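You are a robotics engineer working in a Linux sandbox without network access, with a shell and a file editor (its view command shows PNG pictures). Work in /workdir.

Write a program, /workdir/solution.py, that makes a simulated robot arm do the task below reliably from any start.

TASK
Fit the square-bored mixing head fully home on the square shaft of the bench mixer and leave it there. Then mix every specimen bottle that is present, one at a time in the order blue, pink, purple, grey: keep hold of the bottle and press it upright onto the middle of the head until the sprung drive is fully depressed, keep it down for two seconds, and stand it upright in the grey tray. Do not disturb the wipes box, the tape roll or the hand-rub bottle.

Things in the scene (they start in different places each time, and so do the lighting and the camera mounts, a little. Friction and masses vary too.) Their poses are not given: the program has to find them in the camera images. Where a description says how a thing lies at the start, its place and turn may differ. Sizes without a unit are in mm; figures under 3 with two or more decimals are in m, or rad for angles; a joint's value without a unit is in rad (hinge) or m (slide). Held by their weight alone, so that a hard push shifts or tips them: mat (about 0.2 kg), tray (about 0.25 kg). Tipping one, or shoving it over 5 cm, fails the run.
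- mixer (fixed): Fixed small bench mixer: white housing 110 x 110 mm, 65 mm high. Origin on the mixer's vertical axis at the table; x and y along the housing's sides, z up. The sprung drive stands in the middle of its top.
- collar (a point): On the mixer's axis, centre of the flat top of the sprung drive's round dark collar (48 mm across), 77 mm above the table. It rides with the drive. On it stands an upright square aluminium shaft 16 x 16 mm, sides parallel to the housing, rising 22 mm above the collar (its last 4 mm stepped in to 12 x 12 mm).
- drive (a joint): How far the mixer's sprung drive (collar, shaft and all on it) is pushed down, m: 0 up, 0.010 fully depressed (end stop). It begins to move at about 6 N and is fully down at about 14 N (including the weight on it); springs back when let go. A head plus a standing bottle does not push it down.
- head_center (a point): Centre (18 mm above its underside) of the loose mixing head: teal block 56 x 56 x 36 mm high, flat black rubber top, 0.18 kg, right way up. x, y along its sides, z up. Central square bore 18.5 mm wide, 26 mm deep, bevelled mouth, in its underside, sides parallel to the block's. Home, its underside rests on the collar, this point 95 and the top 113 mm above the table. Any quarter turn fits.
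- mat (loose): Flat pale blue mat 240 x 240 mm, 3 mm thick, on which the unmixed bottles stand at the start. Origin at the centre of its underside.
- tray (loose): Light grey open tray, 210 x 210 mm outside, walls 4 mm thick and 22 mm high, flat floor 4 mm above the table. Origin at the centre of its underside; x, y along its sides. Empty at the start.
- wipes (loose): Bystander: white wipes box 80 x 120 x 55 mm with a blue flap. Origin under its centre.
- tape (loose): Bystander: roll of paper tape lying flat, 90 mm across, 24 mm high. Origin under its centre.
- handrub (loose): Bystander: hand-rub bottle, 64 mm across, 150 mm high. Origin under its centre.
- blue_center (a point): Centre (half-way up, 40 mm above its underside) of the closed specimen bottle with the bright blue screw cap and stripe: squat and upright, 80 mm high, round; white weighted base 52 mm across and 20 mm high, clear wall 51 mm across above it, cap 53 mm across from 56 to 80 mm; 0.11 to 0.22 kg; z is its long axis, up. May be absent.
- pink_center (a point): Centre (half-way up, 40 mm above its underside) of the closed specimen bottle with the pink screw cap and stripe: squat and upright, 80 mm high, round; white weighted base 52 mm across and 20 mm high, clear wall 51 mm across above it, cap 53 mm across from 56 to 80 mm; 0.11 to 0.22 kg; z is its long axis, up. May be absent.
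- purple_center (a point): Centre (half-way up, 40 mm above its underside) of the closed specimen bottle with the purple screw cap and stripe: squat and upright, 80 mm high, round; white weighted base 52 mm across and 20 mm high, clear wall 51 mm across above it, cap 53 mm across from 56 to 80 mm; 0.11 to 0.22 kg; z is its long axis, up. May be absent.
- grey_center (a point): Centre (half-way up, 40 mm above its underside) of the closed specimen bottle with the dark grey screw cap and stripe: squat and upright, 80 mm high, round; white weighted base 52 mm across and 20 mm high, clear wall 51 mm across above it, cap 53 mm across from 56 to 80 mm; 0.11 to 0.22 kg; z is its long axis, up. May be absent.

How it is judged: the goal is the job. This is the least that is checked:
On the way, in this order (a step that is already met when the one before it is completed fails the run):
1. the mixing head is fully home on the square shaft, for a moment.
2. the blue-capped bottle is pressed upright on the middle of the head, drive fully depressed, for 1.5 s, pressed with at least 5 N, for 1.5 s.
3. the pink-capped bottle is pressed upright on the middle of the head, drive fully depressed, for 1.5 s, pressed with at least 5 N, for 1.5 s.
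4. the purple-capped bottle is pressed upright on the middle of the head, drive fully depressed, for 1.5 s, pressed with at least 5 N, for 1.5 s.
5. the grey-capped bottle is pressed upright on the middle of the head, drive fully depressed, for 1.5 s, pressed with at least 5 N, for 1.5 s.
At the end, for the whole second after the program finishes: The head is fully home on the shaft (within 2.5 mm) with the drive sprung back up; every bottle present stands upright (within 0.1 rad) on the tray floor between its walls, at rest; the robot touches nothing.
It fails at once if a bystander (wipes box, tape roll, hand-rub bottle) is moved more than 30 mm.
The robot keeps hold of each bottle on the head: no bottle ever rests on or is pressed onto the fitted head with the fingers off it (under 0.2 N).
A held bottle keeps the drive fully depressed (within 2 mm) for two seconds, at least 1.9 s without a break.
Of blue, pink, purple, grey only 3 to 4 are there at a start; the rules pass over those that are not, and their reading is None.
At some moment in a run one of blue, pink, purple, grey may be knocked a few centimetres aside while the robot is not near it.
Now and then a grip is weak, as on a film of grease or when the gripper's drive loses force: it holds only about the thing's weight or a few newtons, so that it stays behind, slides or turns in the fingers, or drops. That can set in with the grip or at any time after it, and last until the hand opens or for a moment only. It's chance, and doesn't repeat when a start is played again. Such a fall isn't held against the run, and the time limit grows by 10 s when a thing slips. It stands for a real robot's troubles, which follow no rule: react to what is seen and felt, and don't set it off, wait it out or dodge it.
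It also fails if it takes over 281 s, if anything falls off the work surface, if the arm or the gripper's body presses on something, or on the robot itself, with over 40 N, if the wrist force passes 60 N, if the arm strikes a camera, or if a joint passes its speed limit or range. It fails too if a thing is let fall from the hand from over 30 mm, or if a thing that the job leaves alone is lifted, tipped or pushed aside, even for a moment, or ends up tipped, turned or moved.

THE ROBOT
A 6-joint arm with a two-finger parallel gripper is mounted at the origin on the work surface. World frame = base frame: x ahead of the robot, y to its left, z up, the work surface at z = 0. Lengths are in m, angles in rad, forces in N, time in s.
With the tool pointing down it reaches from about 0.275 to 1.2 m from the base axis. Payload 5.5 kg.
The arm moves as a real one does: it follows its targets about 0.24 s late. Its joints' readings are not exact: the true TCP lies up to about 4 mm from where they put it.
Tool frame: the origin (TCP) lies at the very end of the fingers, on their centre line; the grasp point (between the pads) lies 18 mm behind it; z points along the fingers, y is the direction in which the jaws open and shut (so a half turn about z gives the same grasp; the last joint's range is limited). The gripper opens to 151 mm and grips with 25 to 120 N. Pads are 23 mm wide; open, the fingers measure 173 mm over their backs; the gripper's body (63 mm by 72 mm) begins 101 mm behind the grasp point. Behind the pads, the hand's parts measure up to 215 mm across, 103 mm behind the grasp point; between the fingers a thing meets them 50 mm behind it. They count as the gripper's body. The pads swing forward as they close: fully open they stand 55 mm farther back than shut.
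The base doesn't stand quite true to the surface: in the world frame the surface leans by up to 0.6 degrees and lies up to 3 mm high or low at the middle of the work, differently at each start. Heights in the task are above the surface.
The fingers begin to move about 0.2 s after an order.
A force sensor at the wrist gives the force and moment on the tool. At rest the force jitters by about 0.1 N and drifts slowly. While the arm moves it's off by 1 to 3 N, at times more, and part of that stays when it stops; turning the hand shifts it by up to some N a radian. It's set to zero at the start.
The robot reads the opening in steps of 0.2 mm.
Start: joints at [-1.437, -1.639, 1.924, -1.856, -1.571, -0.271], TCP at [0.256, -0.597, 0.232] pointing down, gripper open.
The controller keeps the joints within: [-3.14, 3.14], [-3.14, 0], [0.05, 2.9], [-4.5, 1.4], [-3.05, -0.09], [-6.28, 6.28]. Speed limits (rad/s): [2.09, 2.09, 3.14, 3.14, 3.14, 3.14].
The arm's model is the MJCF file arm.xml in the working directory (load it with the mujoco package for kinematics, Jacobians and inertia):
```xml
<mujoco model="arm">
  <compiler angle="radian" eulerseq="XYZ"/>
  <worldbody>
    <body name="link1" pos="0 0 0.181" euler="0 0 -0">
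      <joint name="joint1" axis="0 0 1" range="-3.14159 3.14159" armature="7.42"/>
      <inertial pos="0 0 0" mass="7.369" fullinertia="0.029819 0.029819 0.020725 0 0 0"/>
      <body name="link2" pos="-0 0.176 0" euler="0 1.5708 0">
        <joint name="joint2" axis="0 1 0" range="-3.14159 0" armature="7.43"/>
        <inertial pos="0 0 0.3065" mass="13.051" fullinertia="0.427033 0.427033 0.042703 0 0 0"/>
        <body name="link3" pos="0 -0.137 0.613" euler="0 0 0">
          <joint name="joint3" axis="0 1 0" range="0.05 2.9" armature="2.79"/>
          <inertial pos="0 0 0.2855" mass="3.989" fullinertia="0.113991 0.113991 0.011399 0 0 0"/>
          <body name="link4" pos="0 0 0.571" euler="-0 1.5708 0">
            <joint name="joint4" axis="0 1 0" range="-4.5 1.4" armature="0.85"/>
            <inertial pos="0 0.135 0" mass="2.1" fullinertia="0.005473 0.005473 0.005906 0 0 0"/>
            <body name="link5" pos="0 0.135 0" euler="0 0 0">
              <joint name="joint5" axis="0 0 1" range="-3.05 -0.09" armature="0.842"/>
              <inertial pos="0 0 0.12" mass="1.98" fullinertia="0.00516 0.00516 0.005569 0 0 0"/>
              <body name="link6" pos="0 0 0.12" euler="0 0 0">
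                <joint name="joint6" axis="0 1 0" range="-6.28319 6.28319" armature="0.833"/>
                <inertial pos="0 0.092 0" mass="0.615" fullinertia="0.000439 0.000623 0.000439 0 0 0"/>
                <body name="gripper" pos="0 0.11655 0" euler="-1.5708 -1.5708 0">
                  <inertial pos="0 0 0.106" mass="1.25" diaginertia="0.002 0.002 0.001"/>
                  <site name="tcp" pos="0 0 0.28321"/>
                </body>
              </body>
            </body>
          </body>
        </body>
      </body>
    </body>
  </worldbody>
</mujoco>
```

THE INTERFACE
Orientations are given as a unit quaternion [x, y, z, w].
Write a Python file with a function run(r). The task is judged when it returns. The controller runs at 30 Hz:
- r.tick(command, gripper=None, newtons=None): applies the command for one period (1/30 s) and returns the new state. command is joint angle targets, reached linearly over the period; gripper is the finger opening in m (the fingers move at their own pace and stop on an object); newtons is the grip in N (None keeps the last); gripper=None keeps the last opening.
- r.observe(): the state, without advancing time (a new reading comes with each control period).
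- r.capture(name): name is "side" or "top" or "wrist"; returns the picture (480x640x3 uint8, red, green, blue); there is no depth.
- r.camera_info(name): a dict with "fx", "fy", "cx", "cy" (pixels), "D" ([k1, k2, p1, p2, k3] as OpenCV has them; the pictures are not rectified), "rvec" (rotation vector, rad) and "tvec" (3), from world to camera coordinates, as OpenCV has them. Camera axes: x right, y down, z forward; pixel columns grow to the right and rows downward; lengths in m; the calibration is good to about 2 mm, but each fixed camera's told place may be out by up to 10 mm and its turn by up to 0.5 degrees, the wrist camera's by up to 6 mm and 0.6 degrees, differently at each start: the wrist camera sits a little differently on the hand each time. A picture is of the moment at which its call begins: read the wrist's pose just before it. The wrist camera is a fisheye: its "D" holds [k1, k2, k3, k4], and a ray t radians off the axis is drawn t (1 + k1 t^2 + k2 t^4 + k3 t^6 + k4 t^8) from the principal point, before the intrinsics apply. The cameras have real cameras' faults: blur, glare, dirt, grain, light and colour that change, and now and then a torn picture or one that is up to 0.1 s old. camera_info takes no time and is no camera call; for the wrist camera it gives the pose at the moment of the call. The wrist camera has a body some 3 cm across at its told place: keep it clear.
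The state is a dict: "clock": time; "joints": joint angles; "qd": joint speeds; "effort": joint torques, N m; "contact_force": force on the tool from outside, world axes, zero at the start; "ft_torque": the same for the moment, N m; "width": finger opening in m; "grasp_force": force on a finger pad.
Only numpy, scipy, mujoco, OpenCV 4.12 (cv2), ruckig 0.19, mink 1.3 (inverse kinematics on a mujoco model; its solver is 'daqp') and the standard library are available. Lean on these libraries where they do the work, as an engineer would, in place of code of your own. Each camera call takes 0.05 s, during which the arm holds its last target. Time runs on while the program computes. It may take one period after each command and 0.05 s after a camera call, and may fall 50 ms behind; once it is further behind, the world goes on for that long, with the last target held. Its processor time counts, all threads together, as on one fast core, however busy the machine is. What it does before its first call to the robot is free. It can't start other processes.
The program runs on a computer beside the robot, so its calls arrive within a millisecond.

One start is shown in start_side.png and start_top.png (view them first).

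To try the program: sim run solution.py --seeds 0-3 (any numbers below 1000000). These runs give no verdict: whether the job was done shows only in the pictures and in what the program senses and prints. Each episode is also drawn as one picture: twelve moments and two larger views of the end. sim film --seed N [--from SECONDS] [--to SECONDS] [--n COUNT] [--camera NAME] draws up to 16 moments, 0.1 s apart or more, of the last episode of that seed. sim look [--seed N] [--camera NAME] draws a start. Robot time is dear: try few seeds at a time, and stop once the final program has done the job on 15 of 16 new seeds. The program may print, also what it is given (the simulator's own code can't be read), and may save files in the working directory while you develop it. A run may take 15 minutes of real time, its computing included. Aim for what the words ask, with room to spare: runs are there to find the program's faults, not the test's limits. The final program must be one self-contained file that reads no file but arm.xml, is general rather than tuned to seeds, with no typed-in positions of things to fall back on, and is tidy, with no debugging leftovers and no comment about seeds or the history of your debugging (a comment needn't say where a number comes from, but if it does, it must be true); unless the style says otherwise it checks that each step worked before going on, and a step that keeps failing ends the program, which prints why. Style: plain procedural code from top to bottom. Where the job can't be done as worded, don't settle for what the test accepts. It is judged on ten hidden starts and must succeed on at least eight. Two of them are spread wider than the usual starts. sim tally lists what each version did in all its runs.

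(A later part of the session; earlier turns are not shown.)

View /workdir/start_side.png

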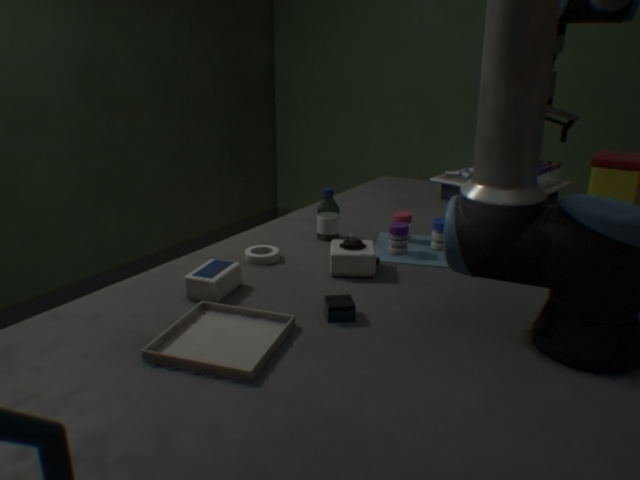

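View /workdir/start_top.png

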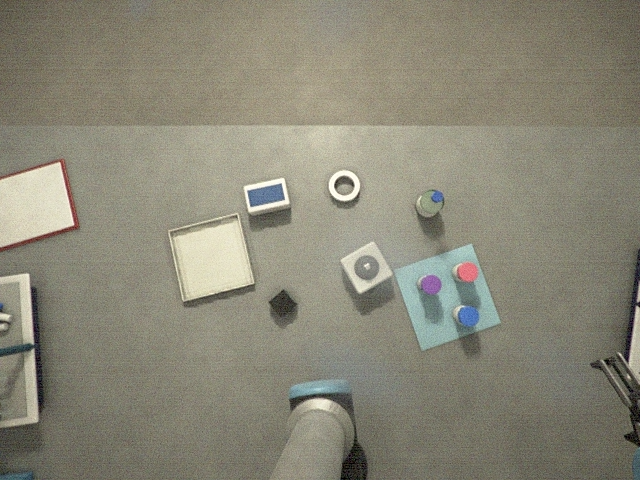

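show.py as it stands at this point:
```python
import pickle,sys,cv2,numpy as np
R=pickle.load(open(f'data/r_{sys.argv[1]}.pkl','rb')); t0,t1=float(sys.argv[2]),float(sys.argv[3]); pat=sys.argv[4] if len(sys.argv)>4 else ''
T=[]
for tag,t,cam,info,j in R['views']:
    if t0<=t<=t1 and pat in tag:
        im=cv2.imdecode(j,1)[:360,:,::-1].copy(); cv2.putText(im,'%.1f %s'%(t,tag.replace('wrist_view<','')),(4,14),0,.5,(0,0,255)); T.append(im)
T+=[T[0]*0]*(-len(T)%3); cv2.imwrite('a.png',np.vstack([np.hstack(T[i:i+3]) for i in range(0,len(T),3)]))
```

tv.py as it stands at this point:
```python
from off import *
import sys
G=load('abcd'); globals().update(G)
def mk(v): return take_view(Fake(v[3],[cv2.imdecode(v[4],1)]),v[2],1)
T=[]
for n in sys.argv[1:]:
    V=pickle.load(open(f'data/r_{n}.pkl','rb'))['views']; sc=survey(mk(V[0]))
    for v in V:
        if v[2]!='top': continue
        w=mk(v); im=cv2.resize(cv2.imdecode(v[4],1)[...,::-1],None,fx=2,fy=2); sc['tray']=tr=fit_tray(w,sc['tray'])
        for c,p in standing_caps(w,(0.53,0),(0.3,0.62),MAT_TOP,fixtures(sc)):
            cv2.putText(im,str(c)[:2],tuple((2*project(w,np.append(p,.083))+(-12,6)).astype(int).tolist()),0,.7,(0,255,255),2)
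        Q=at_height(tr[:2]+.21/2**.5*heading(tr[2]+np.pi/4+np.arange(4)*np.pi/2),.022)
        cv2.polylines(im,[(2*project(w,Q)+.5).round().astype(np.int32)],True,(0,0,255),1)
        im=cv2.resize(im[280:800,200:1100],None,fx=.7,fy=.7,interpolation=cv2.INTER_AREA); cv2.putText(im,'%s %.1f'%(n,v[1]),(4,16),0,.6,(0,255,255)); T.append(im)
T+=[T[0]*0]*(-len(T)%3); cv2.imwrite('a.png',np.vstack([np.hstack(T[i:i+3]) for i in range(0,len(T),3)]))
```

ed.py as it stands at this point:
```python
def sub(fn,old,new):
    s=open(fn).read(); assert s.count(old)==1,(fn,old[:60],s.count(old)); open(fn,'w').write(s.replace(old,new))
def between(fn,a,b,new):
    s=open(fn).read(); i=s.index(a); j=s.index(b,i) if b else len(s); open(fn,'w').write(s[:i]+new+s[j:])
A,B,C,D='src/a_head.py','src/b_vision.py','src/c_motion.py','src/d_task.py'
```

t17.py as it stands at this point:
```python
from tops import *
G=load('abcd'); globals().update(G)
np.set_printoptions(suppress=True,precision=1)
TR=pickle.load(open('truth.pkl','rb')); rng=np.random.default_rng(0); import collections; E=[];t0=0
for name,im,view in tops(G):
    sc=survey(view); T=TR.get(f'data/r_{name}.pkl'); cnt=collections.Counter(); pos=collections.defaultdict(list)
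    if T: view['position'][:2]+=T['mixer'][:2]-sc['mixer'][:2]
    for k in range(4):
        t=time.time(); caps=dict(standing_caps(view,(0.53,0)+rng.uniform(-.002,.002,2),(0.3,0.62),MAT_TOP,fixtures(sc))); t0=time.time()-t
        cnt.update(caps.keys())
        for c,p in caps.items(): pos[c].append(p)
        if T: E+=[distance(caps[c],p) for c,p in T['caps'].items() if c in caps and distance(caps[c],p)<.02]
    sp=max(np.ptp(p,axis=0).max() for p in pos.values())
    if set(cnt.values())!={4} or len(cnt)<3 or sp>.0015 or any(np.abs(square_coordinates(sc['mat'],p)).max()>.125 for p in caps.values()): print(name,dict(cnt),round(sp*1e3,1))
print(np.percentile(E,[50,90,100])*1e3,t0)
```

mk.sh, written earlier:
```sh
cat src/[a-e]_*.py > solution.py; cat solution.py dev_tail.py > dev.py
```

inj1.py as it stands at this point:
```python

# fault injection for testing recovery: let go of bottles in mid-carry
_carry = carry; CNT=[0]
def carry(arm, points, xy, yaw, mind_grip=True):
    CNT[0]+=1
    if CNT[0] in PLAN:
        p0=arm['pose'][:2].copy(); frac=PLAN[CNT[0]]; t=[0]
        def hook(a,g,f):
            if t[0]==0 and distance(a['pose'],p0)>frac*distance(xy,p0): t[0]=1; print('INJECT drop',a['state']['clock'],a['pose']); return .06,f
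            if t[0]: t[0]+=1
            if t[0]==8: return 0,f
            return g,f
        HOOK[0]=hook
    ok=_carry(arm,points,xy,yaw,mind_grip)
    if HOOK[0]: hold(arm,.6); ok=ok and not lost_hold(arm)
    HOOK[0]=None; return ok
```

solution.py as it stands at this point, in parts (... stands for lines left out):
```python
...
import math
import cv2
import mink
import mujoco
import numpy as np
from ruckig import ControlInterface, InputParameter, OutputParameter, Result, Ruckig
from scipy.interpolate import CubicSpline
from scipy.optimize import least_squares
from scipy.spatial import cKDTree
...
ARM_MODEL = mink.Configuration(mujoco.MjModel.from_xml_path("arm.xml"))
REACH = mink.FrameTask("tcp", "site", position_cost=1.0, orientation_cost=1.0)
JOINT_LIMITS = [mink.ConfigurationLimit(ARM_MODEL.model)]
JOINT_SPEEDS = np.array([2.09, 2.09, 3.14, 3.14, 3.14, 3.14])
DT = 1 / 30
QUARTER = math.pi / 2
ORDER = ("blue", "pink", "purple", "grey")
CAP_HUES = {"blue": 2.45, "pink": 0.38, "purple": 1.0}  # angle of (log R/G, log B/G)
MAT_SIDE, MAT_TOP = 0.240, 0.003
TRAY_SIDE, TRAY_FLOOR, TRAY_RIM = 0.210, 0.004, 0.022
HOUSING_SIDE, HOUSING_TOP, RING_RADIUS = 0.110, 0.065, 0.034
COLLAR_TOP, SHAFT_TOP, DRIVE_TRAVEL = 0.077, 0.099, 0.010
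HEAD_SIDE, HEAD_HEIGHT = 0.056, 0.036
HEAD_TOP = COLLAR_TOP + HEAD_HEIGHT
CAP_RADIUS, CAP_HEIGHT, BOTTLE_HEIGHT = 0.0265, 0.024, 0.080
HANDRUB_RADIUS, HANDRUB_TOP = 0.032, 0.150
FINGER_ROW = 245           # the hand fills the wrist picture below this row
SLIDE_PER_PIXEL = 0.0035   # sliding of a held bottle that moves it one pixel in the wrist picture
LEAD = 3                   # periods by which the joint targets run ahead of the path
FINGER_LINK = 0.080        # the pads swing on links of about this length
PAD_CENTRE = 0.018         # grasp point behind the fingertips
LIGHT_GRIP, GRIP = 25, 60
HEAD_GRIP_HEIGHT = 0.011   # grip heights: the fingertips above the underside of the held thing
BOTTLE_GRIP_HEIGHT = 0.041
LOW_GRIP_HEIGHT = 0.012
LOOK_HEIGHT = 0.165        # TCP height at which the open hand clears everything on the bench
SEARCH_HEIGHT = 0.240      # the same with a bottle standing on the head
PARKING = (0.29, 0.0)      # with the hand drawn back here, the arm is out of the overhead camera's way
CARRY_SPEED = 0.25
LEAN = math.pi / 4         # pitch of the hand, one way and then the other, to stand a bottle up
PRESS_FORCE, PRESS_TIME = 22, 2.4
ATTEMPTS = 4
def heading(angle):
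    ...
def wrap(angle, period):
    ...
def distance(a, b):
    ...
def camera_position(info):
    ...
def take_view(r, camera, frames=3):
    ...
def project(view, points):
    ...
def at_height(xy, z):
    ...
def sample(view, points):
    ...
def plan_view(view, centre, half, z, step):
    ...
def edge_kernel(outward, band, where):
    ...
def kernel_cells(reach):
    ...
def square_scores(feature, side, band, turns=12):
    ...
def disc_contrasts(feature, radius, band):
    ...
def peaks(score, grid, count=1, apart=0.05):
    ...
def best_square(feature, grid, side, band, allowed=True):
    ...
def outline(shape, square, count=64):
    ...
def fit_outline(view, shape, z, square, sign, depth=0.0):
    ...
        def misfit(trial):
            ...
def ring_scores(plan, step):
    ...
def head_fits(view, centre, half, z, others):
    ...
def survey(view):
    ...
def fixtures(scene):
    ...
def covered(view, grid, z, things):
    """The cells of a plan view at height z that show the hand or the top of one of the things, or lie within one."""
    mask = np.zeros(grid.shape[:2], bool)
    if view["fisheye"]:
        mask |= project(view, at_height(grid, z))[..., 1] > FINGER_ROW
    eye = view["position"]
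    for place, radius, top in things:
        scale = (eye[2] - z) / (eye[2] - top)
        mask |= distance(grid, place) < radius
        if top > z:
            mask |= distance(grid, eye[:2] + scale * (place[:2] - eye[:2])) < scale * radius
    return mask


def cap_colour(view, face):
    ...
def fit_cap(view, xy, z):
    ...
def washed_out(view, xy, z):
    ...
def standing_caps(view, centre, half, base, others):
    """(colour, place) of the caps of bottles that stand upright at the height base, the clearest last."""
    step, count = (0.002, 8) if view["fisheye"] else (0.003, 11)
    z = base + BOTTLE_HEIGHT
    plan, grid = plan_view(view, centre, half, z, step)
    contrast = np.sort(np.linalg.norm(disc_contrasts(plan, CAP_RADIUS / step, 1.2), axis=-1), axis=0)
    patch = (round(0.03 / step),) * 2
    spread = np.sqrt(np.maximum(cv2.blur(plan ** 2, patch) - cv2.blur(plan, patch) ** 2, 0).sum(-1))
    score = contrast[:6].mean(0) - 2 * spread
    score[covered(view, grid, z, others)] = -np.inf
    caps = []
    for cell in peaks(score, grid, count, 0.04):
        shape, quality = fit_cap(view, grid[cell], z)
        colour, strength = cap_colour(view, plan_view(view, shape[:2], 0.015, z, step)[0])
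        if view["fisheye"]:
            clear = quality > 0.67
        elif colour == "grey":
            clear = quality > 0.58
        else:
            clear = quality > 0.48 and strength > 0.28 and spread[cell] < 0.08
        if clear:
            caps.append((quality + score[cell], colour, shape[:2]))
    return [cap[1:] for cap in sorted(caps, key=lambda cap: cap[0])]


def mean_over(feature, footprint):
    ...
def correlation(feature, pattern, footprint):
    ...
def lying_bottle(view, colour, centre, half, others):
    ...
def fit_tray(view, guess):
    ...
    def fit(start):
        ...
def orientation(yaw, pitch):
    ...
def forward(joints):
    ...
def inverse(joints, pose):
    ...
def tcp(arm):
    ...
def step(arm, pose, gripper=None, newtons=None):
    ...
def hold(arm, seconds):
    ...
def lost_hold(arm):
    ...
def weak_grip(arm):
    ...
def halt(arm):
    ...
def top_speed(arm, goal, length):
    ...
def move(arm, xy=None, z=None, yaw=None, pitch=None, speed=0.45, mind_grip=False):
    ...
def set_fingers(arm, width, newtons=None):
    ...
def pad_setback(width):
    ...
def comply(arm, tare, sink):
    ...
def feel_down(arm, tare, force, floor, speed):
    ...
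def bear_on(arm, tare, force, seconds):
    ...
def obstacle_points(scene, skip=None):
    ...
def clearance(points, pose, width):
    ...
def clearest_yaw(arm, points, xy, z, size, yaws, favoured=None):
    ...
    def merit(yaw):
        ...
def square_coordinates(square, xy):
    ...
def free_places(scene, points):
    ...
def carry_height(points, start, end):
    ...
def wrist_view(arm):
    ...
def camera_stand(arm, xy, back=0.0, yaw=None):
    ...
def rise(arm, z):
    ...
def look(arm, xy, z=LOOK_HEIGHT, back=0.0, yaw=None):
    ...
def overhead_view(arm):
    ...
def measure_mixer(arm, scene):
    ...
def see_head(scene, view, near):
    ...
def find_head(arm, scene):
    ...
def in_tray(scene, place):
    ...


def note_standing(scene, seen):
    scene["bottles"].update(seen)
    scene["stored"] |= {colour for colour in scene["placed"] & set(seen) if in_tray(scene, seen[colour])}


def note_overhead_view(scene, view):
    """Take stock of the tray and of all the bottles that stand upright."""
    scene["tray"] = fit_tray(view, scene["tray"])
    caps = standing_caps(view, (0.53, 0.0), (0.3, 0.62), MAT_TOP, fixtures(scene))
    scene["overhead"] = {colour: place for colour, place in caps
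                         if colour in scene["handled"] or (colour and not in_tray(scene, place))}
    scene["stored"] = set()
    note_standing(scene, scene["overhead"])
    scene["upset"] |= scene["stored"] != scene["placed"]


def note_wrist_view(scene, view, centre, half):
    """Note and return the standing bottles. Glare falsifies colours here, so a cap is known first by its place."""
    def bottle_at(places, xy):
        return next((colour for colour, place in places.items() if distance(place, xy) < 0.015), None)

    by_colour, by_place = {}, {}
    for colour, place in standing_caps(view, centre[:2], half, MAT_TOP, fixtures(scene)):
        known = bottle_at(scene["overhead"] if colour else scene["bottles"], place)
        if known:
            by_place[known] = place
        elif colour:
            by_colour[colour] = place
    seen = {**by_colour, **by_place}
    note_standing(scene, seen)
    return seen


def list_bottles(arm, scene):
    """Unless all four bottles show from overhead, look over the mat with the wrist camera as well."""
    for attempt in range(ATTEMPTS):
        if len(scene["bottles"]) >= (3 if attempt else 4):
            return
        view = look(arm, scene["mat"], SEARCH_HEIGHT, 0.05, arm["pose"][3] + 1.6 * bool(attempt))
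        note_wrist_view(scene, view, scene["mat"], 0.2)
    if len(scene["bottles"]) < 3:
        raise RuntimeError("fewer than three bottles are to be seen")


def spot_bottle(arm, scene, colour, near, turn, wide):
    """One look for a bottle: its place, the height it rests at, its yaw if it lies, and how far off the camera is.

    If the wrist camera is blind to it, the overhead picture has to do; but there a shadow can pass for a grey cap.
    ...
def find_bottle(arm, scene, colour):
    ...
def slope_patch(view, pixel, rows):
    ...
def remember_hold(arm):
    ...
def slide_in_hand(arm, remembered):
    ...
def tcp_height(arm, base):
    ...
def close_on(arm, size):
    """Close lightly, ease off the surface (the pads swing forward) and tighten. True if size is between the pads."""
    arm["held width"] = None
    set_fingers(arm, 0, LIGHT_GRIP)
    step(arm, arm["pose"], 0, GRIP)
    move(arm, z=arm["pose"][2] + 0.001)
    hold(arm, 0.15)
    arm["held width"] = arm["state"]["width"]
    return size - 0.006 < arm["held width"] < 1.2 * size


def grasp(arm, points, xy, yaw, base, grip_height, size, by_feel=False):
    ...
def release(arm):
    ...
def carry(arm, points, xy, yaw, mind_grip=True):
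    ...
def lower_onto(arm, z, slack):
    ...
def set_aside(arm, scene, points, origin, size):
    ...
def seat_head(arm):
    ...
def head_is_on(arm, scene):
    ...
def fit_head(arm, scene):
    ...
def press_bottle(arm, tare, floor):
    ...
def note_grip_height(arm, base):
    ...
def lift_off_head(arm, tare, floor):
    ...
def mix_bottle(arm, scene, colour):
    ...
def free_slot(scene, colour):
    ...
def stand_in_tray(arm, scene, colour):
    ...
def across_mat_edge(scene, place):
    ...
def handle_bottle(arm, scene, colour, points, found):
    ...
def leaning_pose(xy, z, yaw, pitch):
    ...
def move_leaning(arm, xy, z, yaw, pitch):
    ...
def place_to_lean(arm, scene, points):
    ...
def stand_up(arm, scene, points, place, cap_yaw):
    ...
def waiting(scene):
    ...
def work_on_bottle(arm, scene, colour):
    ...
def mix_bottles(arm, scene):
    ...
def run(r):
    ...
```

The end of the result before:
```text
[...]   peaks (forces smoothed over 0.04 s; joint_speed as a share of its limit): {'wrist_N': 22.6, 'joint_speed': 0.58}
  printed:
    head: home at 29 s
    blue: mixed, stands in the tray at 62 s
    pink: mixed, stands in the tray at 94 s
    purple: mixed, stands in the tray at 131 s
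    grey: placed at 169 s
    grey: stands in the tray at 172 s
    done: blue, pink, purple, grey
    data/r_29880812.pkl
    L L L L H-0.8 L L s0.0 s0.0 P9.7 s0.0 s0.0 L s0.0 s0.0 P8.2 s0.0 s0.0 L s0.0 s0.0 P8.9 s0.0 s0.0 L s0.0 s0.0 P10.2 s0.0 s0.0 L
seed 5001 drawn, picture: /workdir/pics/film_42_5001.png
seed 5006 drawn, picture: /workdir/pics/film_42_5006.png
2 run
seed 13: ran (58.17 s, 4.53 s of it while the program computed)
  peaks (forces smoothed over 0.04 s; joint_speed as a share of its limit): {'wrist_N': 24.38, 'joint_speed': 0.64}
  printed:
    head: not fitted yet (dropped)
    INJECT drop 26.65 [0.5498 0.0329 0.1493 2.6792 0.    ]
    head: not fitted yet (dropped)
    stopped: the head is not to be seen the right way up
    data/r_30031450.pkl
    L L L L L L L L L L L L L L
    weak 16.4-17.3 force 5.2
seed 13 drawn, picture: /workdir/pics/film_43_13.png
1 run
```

```bash
cd /workdir && python show.py 30031450 10 60; cp a.png b.png; python - <<'E'
import pickle,numpy as np
np.set_printoptions(suppress=True,precision=3,linewidth=200)
L=pickle.load(open('/workdir/data/r_30031450.pkl','rb'))['log']
print(L[(L[:,0]>15.6)&(L[:,0]<18.6)][::3][:,[0,3,6,7,8,9,10,11,12,13]])
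E
sim tally | tail -4; python tv.py 29880812
```

View /workdir/b.png

View /workdir/a.png

```text
[[15.608  0.011  0.472  0.07   0.021  4.555  0.476 -0.092  0.076  0.   ]
 [15.708  0.007  0.472  0.07   0.014  5.25   0.887 -0.513  0.076  0.   ]
 [15.808  0.006  0.472  0.07   0.009  5.179  0.753 -0.274  0.076  0.   ]
 [15.908  0.006  0.472  0.07   0.007  4.947  1.451  0.017  0.076  0.   ]
 [16.008  0.006  0.472  0.07   0.007  4.607  1.171 -0.023  0.076  0.   ]
 [16.108  0.006  0.472  0.07   0.006  4.877  1.061  0.028  0.067  0.   ]
 [16.208  0.006  0.472  0.07   0.006  2.271  3.534  7.84   0.055 25.662]
 [16.308  0.006  0.472  0.07   0.006  1.319  3.959  9.206  0.055 25.762]
 [16.408  0.006  0.472  0.07   0.006  5.251  2.878  2.351  0.055 26.736]
 [16.508  0.006  0.472  0.07   0.006  5.574  1.992 -0.258  0.056  6.277]
 [16.608  0.007  0.472  0.07   0.006  5.402  1.896 -0.641  0.056  5.32 ]
 [16.708  0.007  0.472  0.07   0.007  5.645  1.982 -0.445  0.056  5.267]
 [16.808  0.007  0.472  0.07   0.007  5.603  2.013 -0.414  0.056  5.248]
 [16.908  0.009  0.472  0.07   0.007  6.108  1.974 -0.342  0.056  5.225]
 [17.008  0.015  0.472  0.07   0.009  5.569  1.878 -1.159  0.056  4.983]
 [17.108  0.029  0.472  0.07   0.015  5.183  1.932 -1.829  0.056  4.231]
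 [17.208  0.047  0.472  0.07   0.027  5.186  2.078 -0.809  0.056  3.78 ]
 [17.308  0.038  0.472  0.07   0.043  4.883  1.426  1.944  0.039  0.   ]
 [17.408  0.038  0.473  0.07   0.048  5.009  1.08   1.58   0.014  0.   ]
 [17.508  0.038  0.472  0.07   0.045  4.653  0.848 -0.052  0.     0.   ]
 [17.608  0.038  0.472  0.07   0.042  4.998  1.009 -0.029  0.     0.   ]
 [17.708  0.038  0.472  0.07   0.04   5.035  0.732  0.057  0.     0.   ]
 [17.808  0.038  0.472  0.07   0.039  4.665  0.607 -0.243  0.004  0.   ]
 [17.908  0.038  0.472  0.07   0.038  4.421  1.003  0.245  0.02   0.   ]
 [18.008  0.038  0.472  0.07   0.038  4.561  0.822  0.477  0.036  0.   ]
 [18.108  0.038  0.472  0.07   0.038  4.725  1.032  0.473  0.052  0.   ]
 [18.208  0.038  0.472  0.07   0.038  4.663  0.925  0.216  0.063  0.   ]
 [18.308  0.038  0.472  0.07   0.038  4.415  0.854  0.218  0.063  0.   ]
 [18.408  0.038  0.472  0.07   0.038  4.761  1.096  0.164  0.063  0.   ]
 [18.508  0.043  0.472  0.07   0.039  4.85   0.476 -0.68   0.063  0.   ]]
version 14, dev.py: 2 runs, on seeds 5004,5007; peak wrist force 22 N, highest fall 0 mm, largest shift of a thing to be left alone 0 mm
version 15, dev.py: 2 runs, on seeds 5001,5006; peak wrist force 23 N, highest fall 0 mm, largest shift of a thing to be left alone 0 mm
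version 16, devi.py: 1 runs, on seeds 13; peak wrist force 24 N, highest fall 95 mm, largest shift of a thing to be left alone 0 mm
The program as it stands hasn't run.
```

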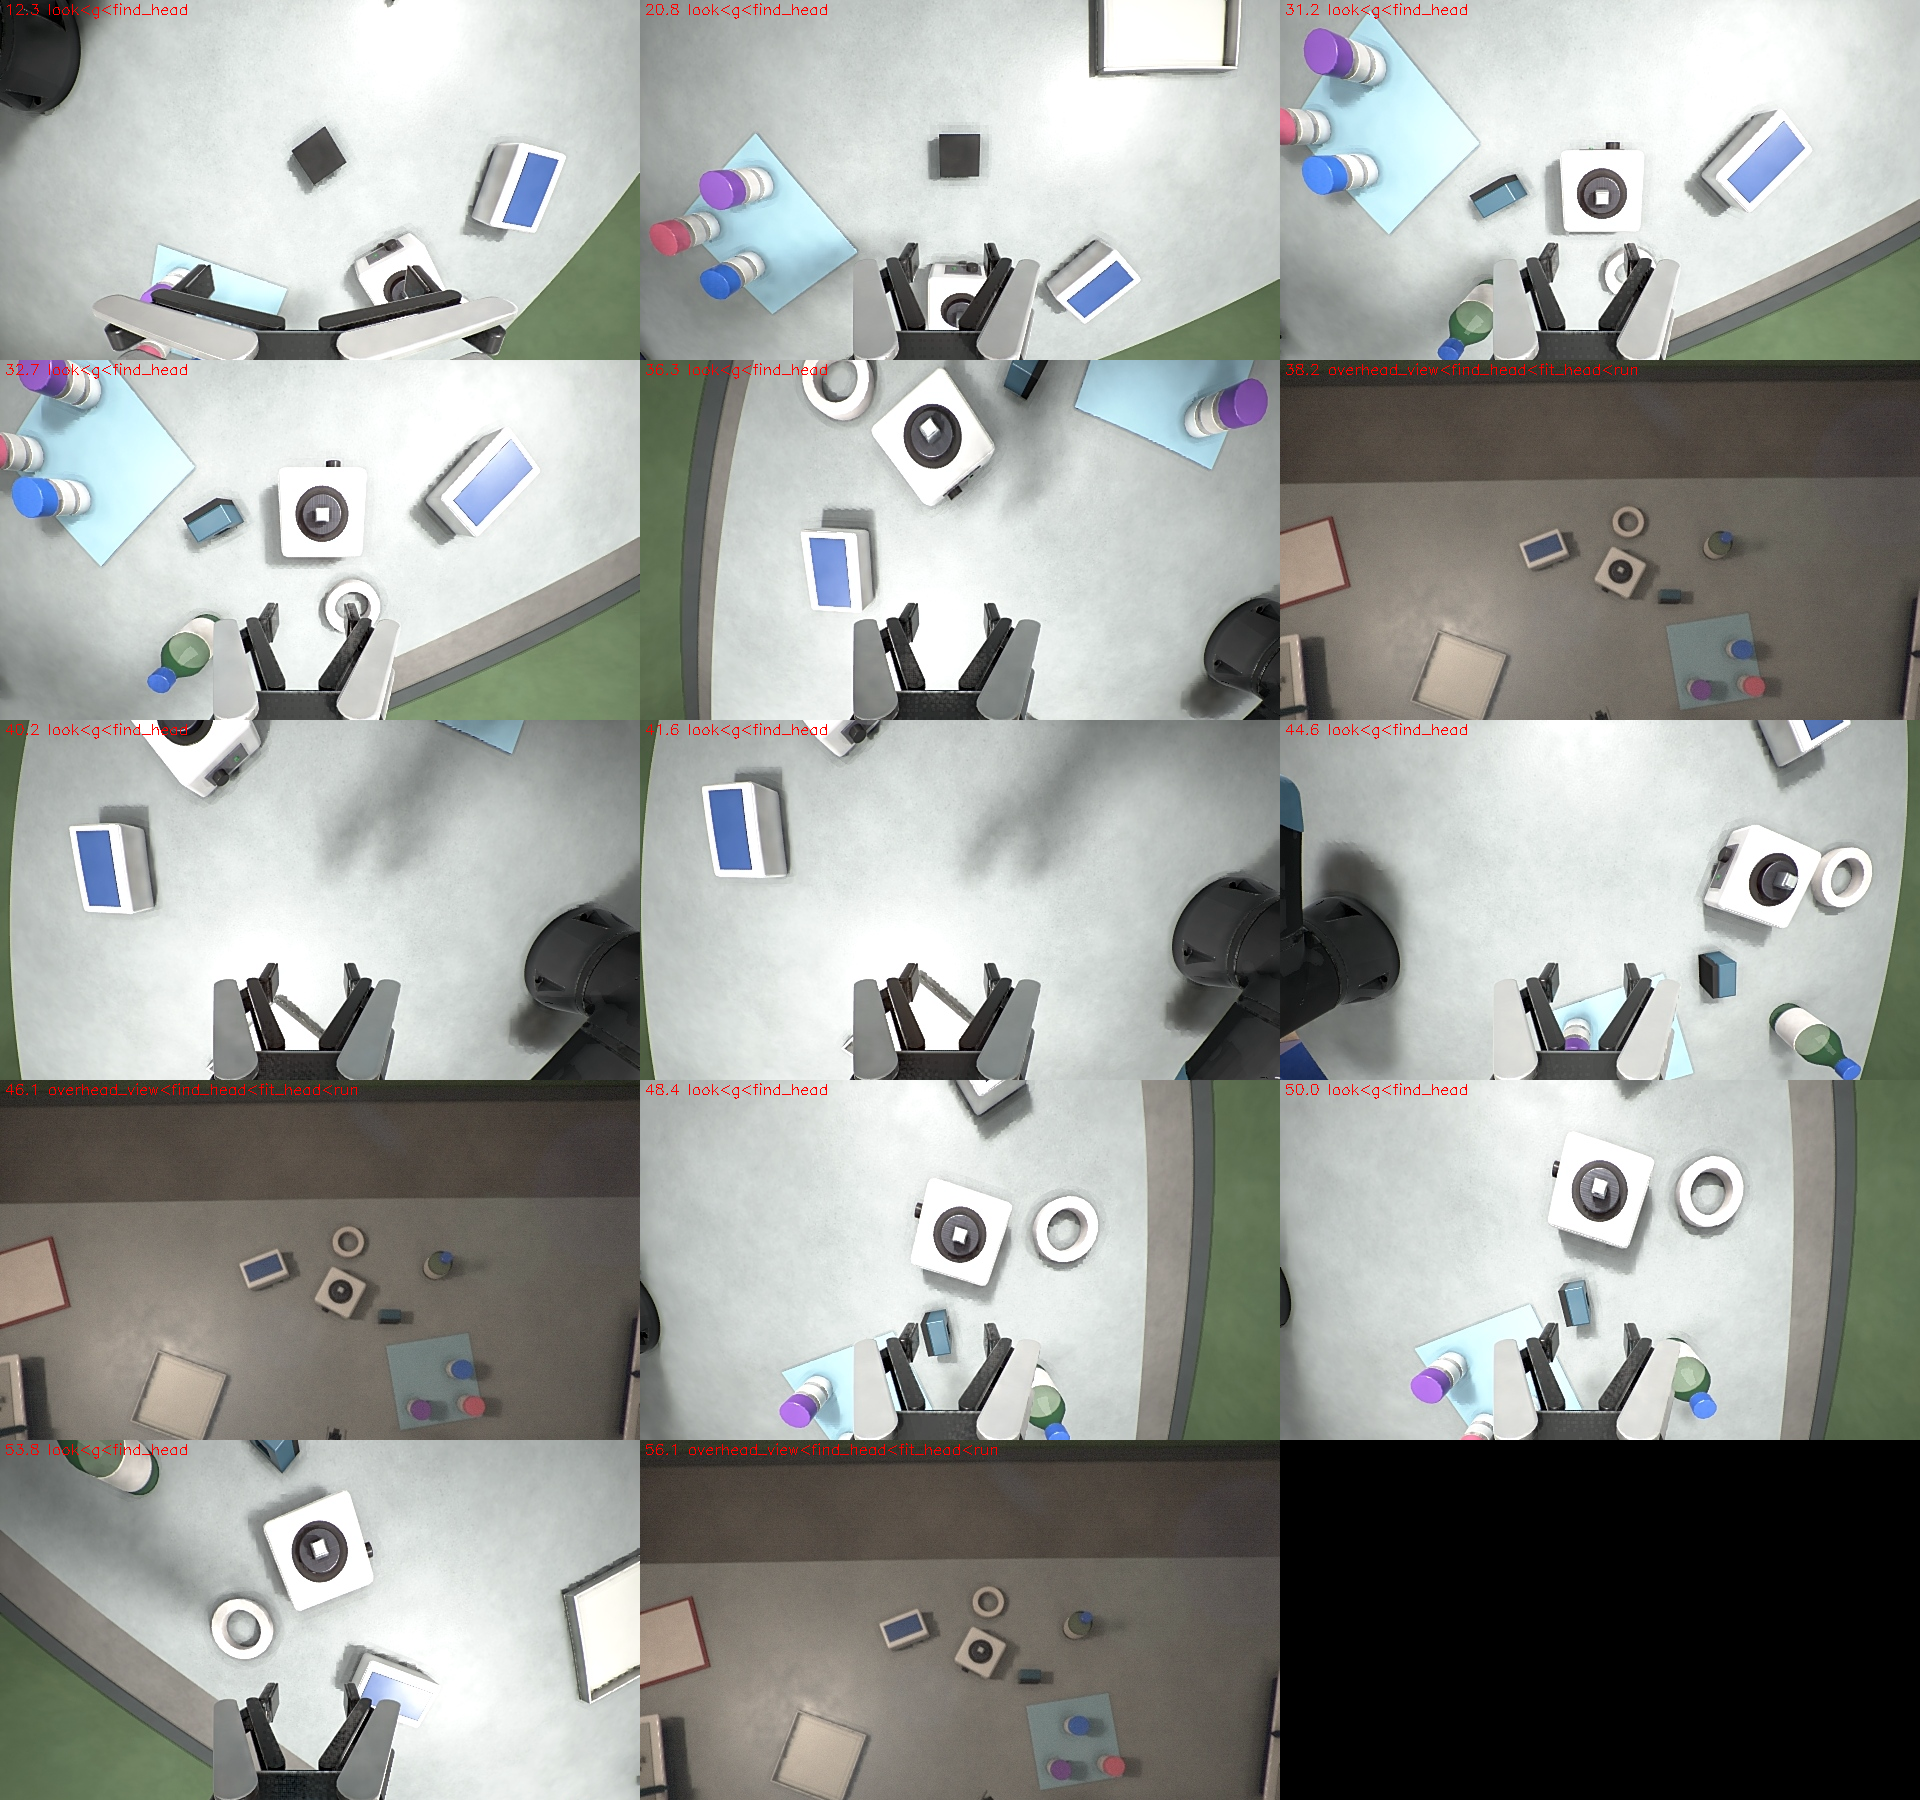

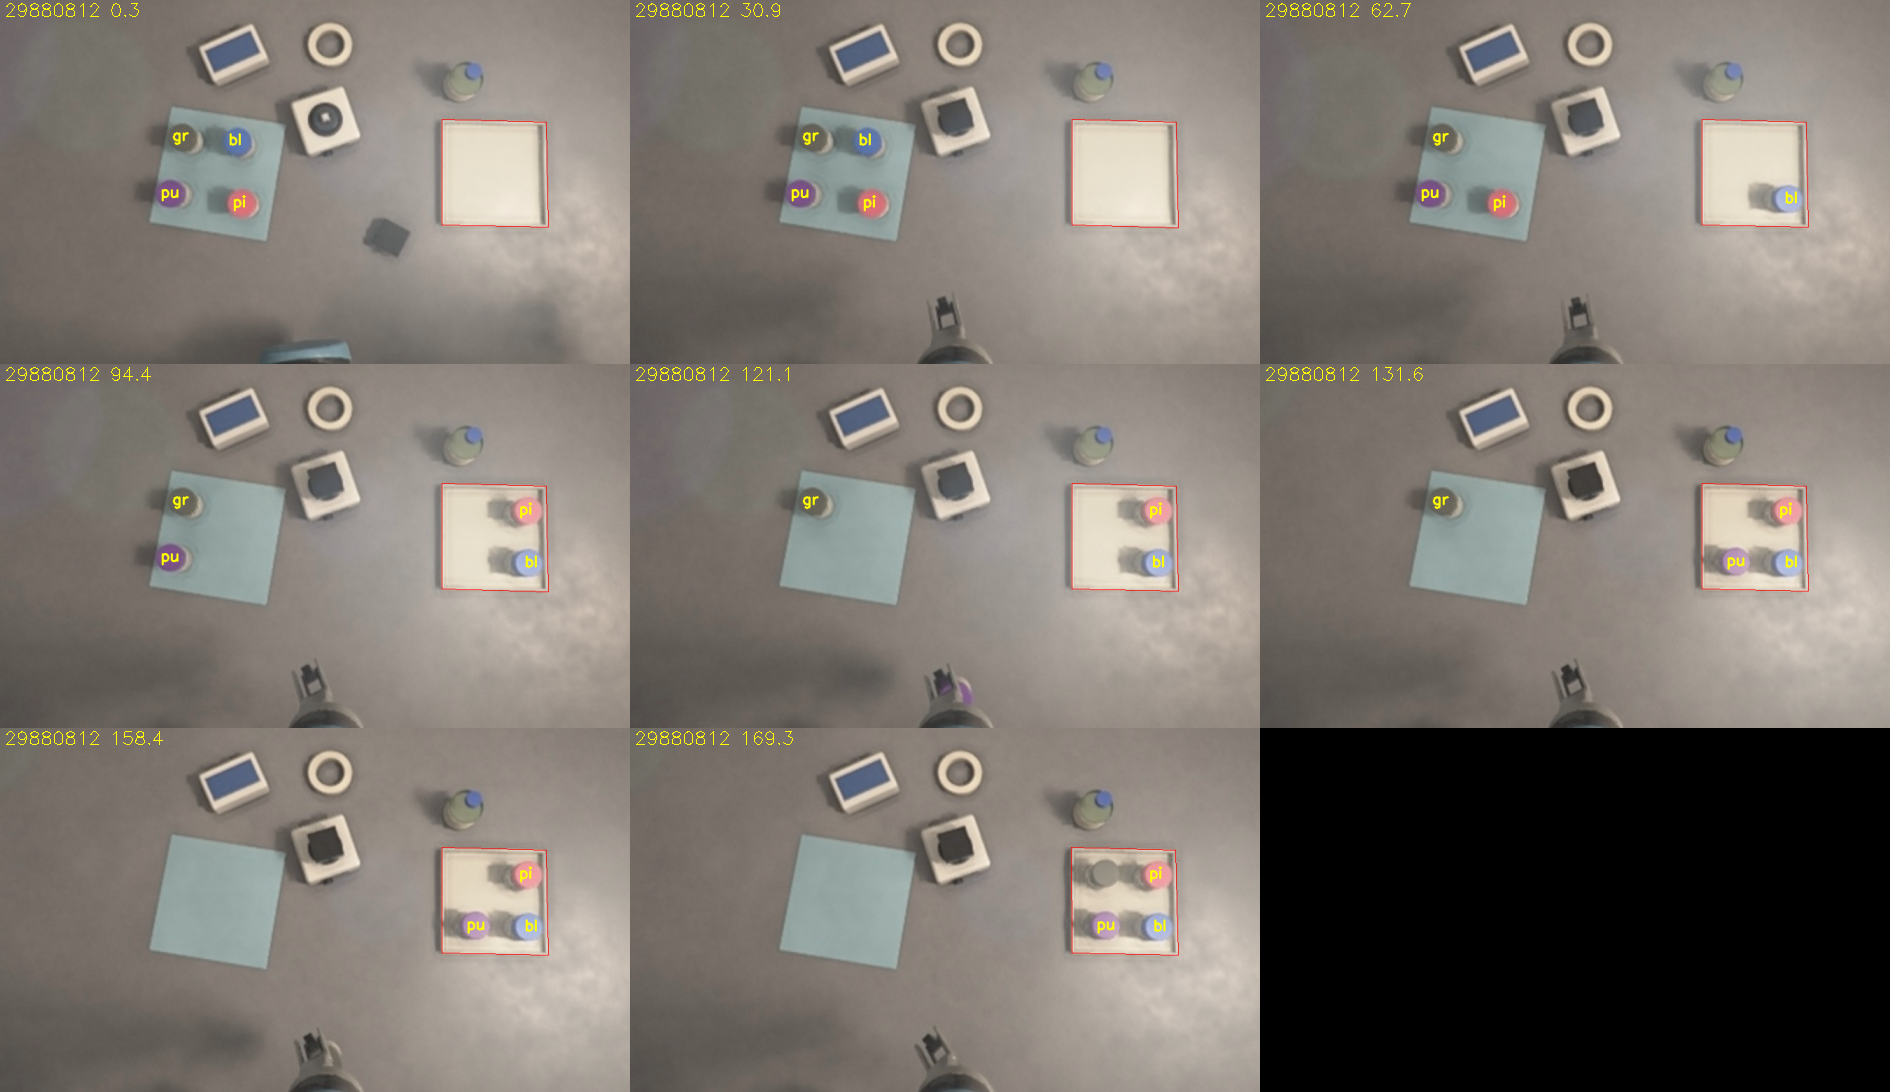

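```bash
cd /workdir && python - <<'E'
from ed import *
sub(B,'''        if view["fisheye"]:
            clear = quality > 0.67
        elif colour == "grey":
            clear = quality > 0.58
        else:
            clear = quality > 0.48 and strength > 0.28 and spread[cell] < 0.08
        if clear:
''','''        if view["fisheye"]:
            clear = quality > 0.67
        else:
            vivid = strength > 0.28
            clear = quality > (0.48 if vivid else 0.58) and spread[cell] < 0.08
            colour = colour if vivid or colour == "grey" else None
        if clear:
''')
between(D,'def note_overhead_view','def list_bottles','''def bottle_at(places, xy):
    return next((colour for colour, place in places.items() if distance(place, xy) < 0.015), None)


def note_overhead_view(scene, view):
    """Take stock of the tray and of all the bottles that stand upright."""
    scene.update(tray=fit_tray(view, scene["tray"]), overhead={}, stored=set())
    for colour, place in standing_caps(view, (0.53, 0.0), (0.3, 0.62), MAT_TOP, fixtures(scene)):
        colour = colour or bottle_at(scene["bottles"], place)
        if colour in scene["handled"] or (colour and not in_tray(scene, place)):
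            scene["overhead"][colour] = place
    note_standing(scene, scene["overhead"])
    scene["upset"] |= scene["stored"] != scene["placed"]


def note_wrist_view(scene, view, centre, half):
    """Note and return the standing bottles. Glare falsifies colours here, so a cap is known first by its place."""
    by_colour, by_place = {}, {}
    for colour, place in standing_caps(view, centre[:2], half, MAT_TOP, fixtures(scene)):
        known = bottle_at(scene["overhead"] if colour else scene["bottles"], place)
        if known:
            by_place[known] = place
        elif colour:
            by_colour[colour] = place
    seen = {**by_colour, **by_place}
    note_standing(scene, seen)
    return seen


''')
sub(D,'''    set_fingers(arm, 0, LIGHT_GRIP)
    step(arm, arm["pose"], 0, GRIP)
''','''    set_fingers(arm, 0, LIGHT_GRIP)
    arm["held width"] = arm["state"]["width"]
    step(arm, arm["pose"], 0, GRIP)
''')
E
sh mk.sh; python t17.py | grep -v "4} [0-9]"; sed -i 's/    CNT\[0\]+=1/    CNT[0]+=arm["grip height"]>.03 and mind_grip/; s/    if CNT\[0\] in PLAN:/    if CNT[0] in PLAN:/; s/frac=PLAN\[CNT\[0\]\]/frac=PLAN.pop(CNT[0])/' inj1.py; (cat dev.py inj1.py; echo "PLAN={1:.45,5:.9}") > devi.py; sim run devi.py --seeds 13 2>&1 | tail -30
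```

```text
23008879 {'pink': 4, 'purple': 4, 'blue': 4, 'grey': 3} 0.3
24625763 {'blue': 4, 'pink': 4, 'purple': 4, 'grey': 3} 0.4
24992843 {'pink': 4, 'grey': 4, 'purple': 4, None: 1} 1.1
30031450 {'blue': 4, 'pink': 4, 'purple': 4, 'grey': 1} 0.5
look_24 {'blue': 4, 'grey': 4, 'purple': 4, None: 1} 0.4
look_27 {'pink': 4, 'grey': 4, 'blue': 4, 'purple': 4, None: 1} 0.5
[2.2 3.7 4.9] 0.49794435501098633
seed 13: ran (235.25 s, 15.78 s of it while the program computed)
  peaks (forces smoothed over 0.04 s; joint_speed as a share of its limit): {'wrist_N': 22.34, 'joint_speed': 0.6}
  printed:
    head: home at 29 s
    INJECT drop 43.0333 [ 0.5665 -0.2063  0.1798  2.618   0.    ]
    blue: slipped on the way to the mixer, fell from the hand at 48 s
    blue: found on its side at 93 s
    blue: slipped on the way to the mixer at 114 s
    blue: mixed, stands in the tray at 145 s
    INJECT drop 157.225 [ 0.6544 -0.0626  0.1798  1.5708  0.    ]
    pink: slipped on the way to the mixer at 166 s
    pink: mixed, stands in the tray at 196 s
    purple: placed at 229 s
    purple: stands in the tray at 232 s
    done: blue, pink, purple
    data/r_30926925.pkl
    L L L L H2.9 L L L s0.0 L L L L L L s0.0 s5.6 L s0.0 s0.0 P7.0 s0.0 s0.0 L s0.0 L s0.0 s0.0 P7.0 s0.0 s0.0 L s0.0 s0.0 P10.5 s0.0 s0.0 L
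    weak 102.5-102.6 force 13.8
seed 13 drawn, picture: /workdir/pics/film_44_13.png
1 run
```

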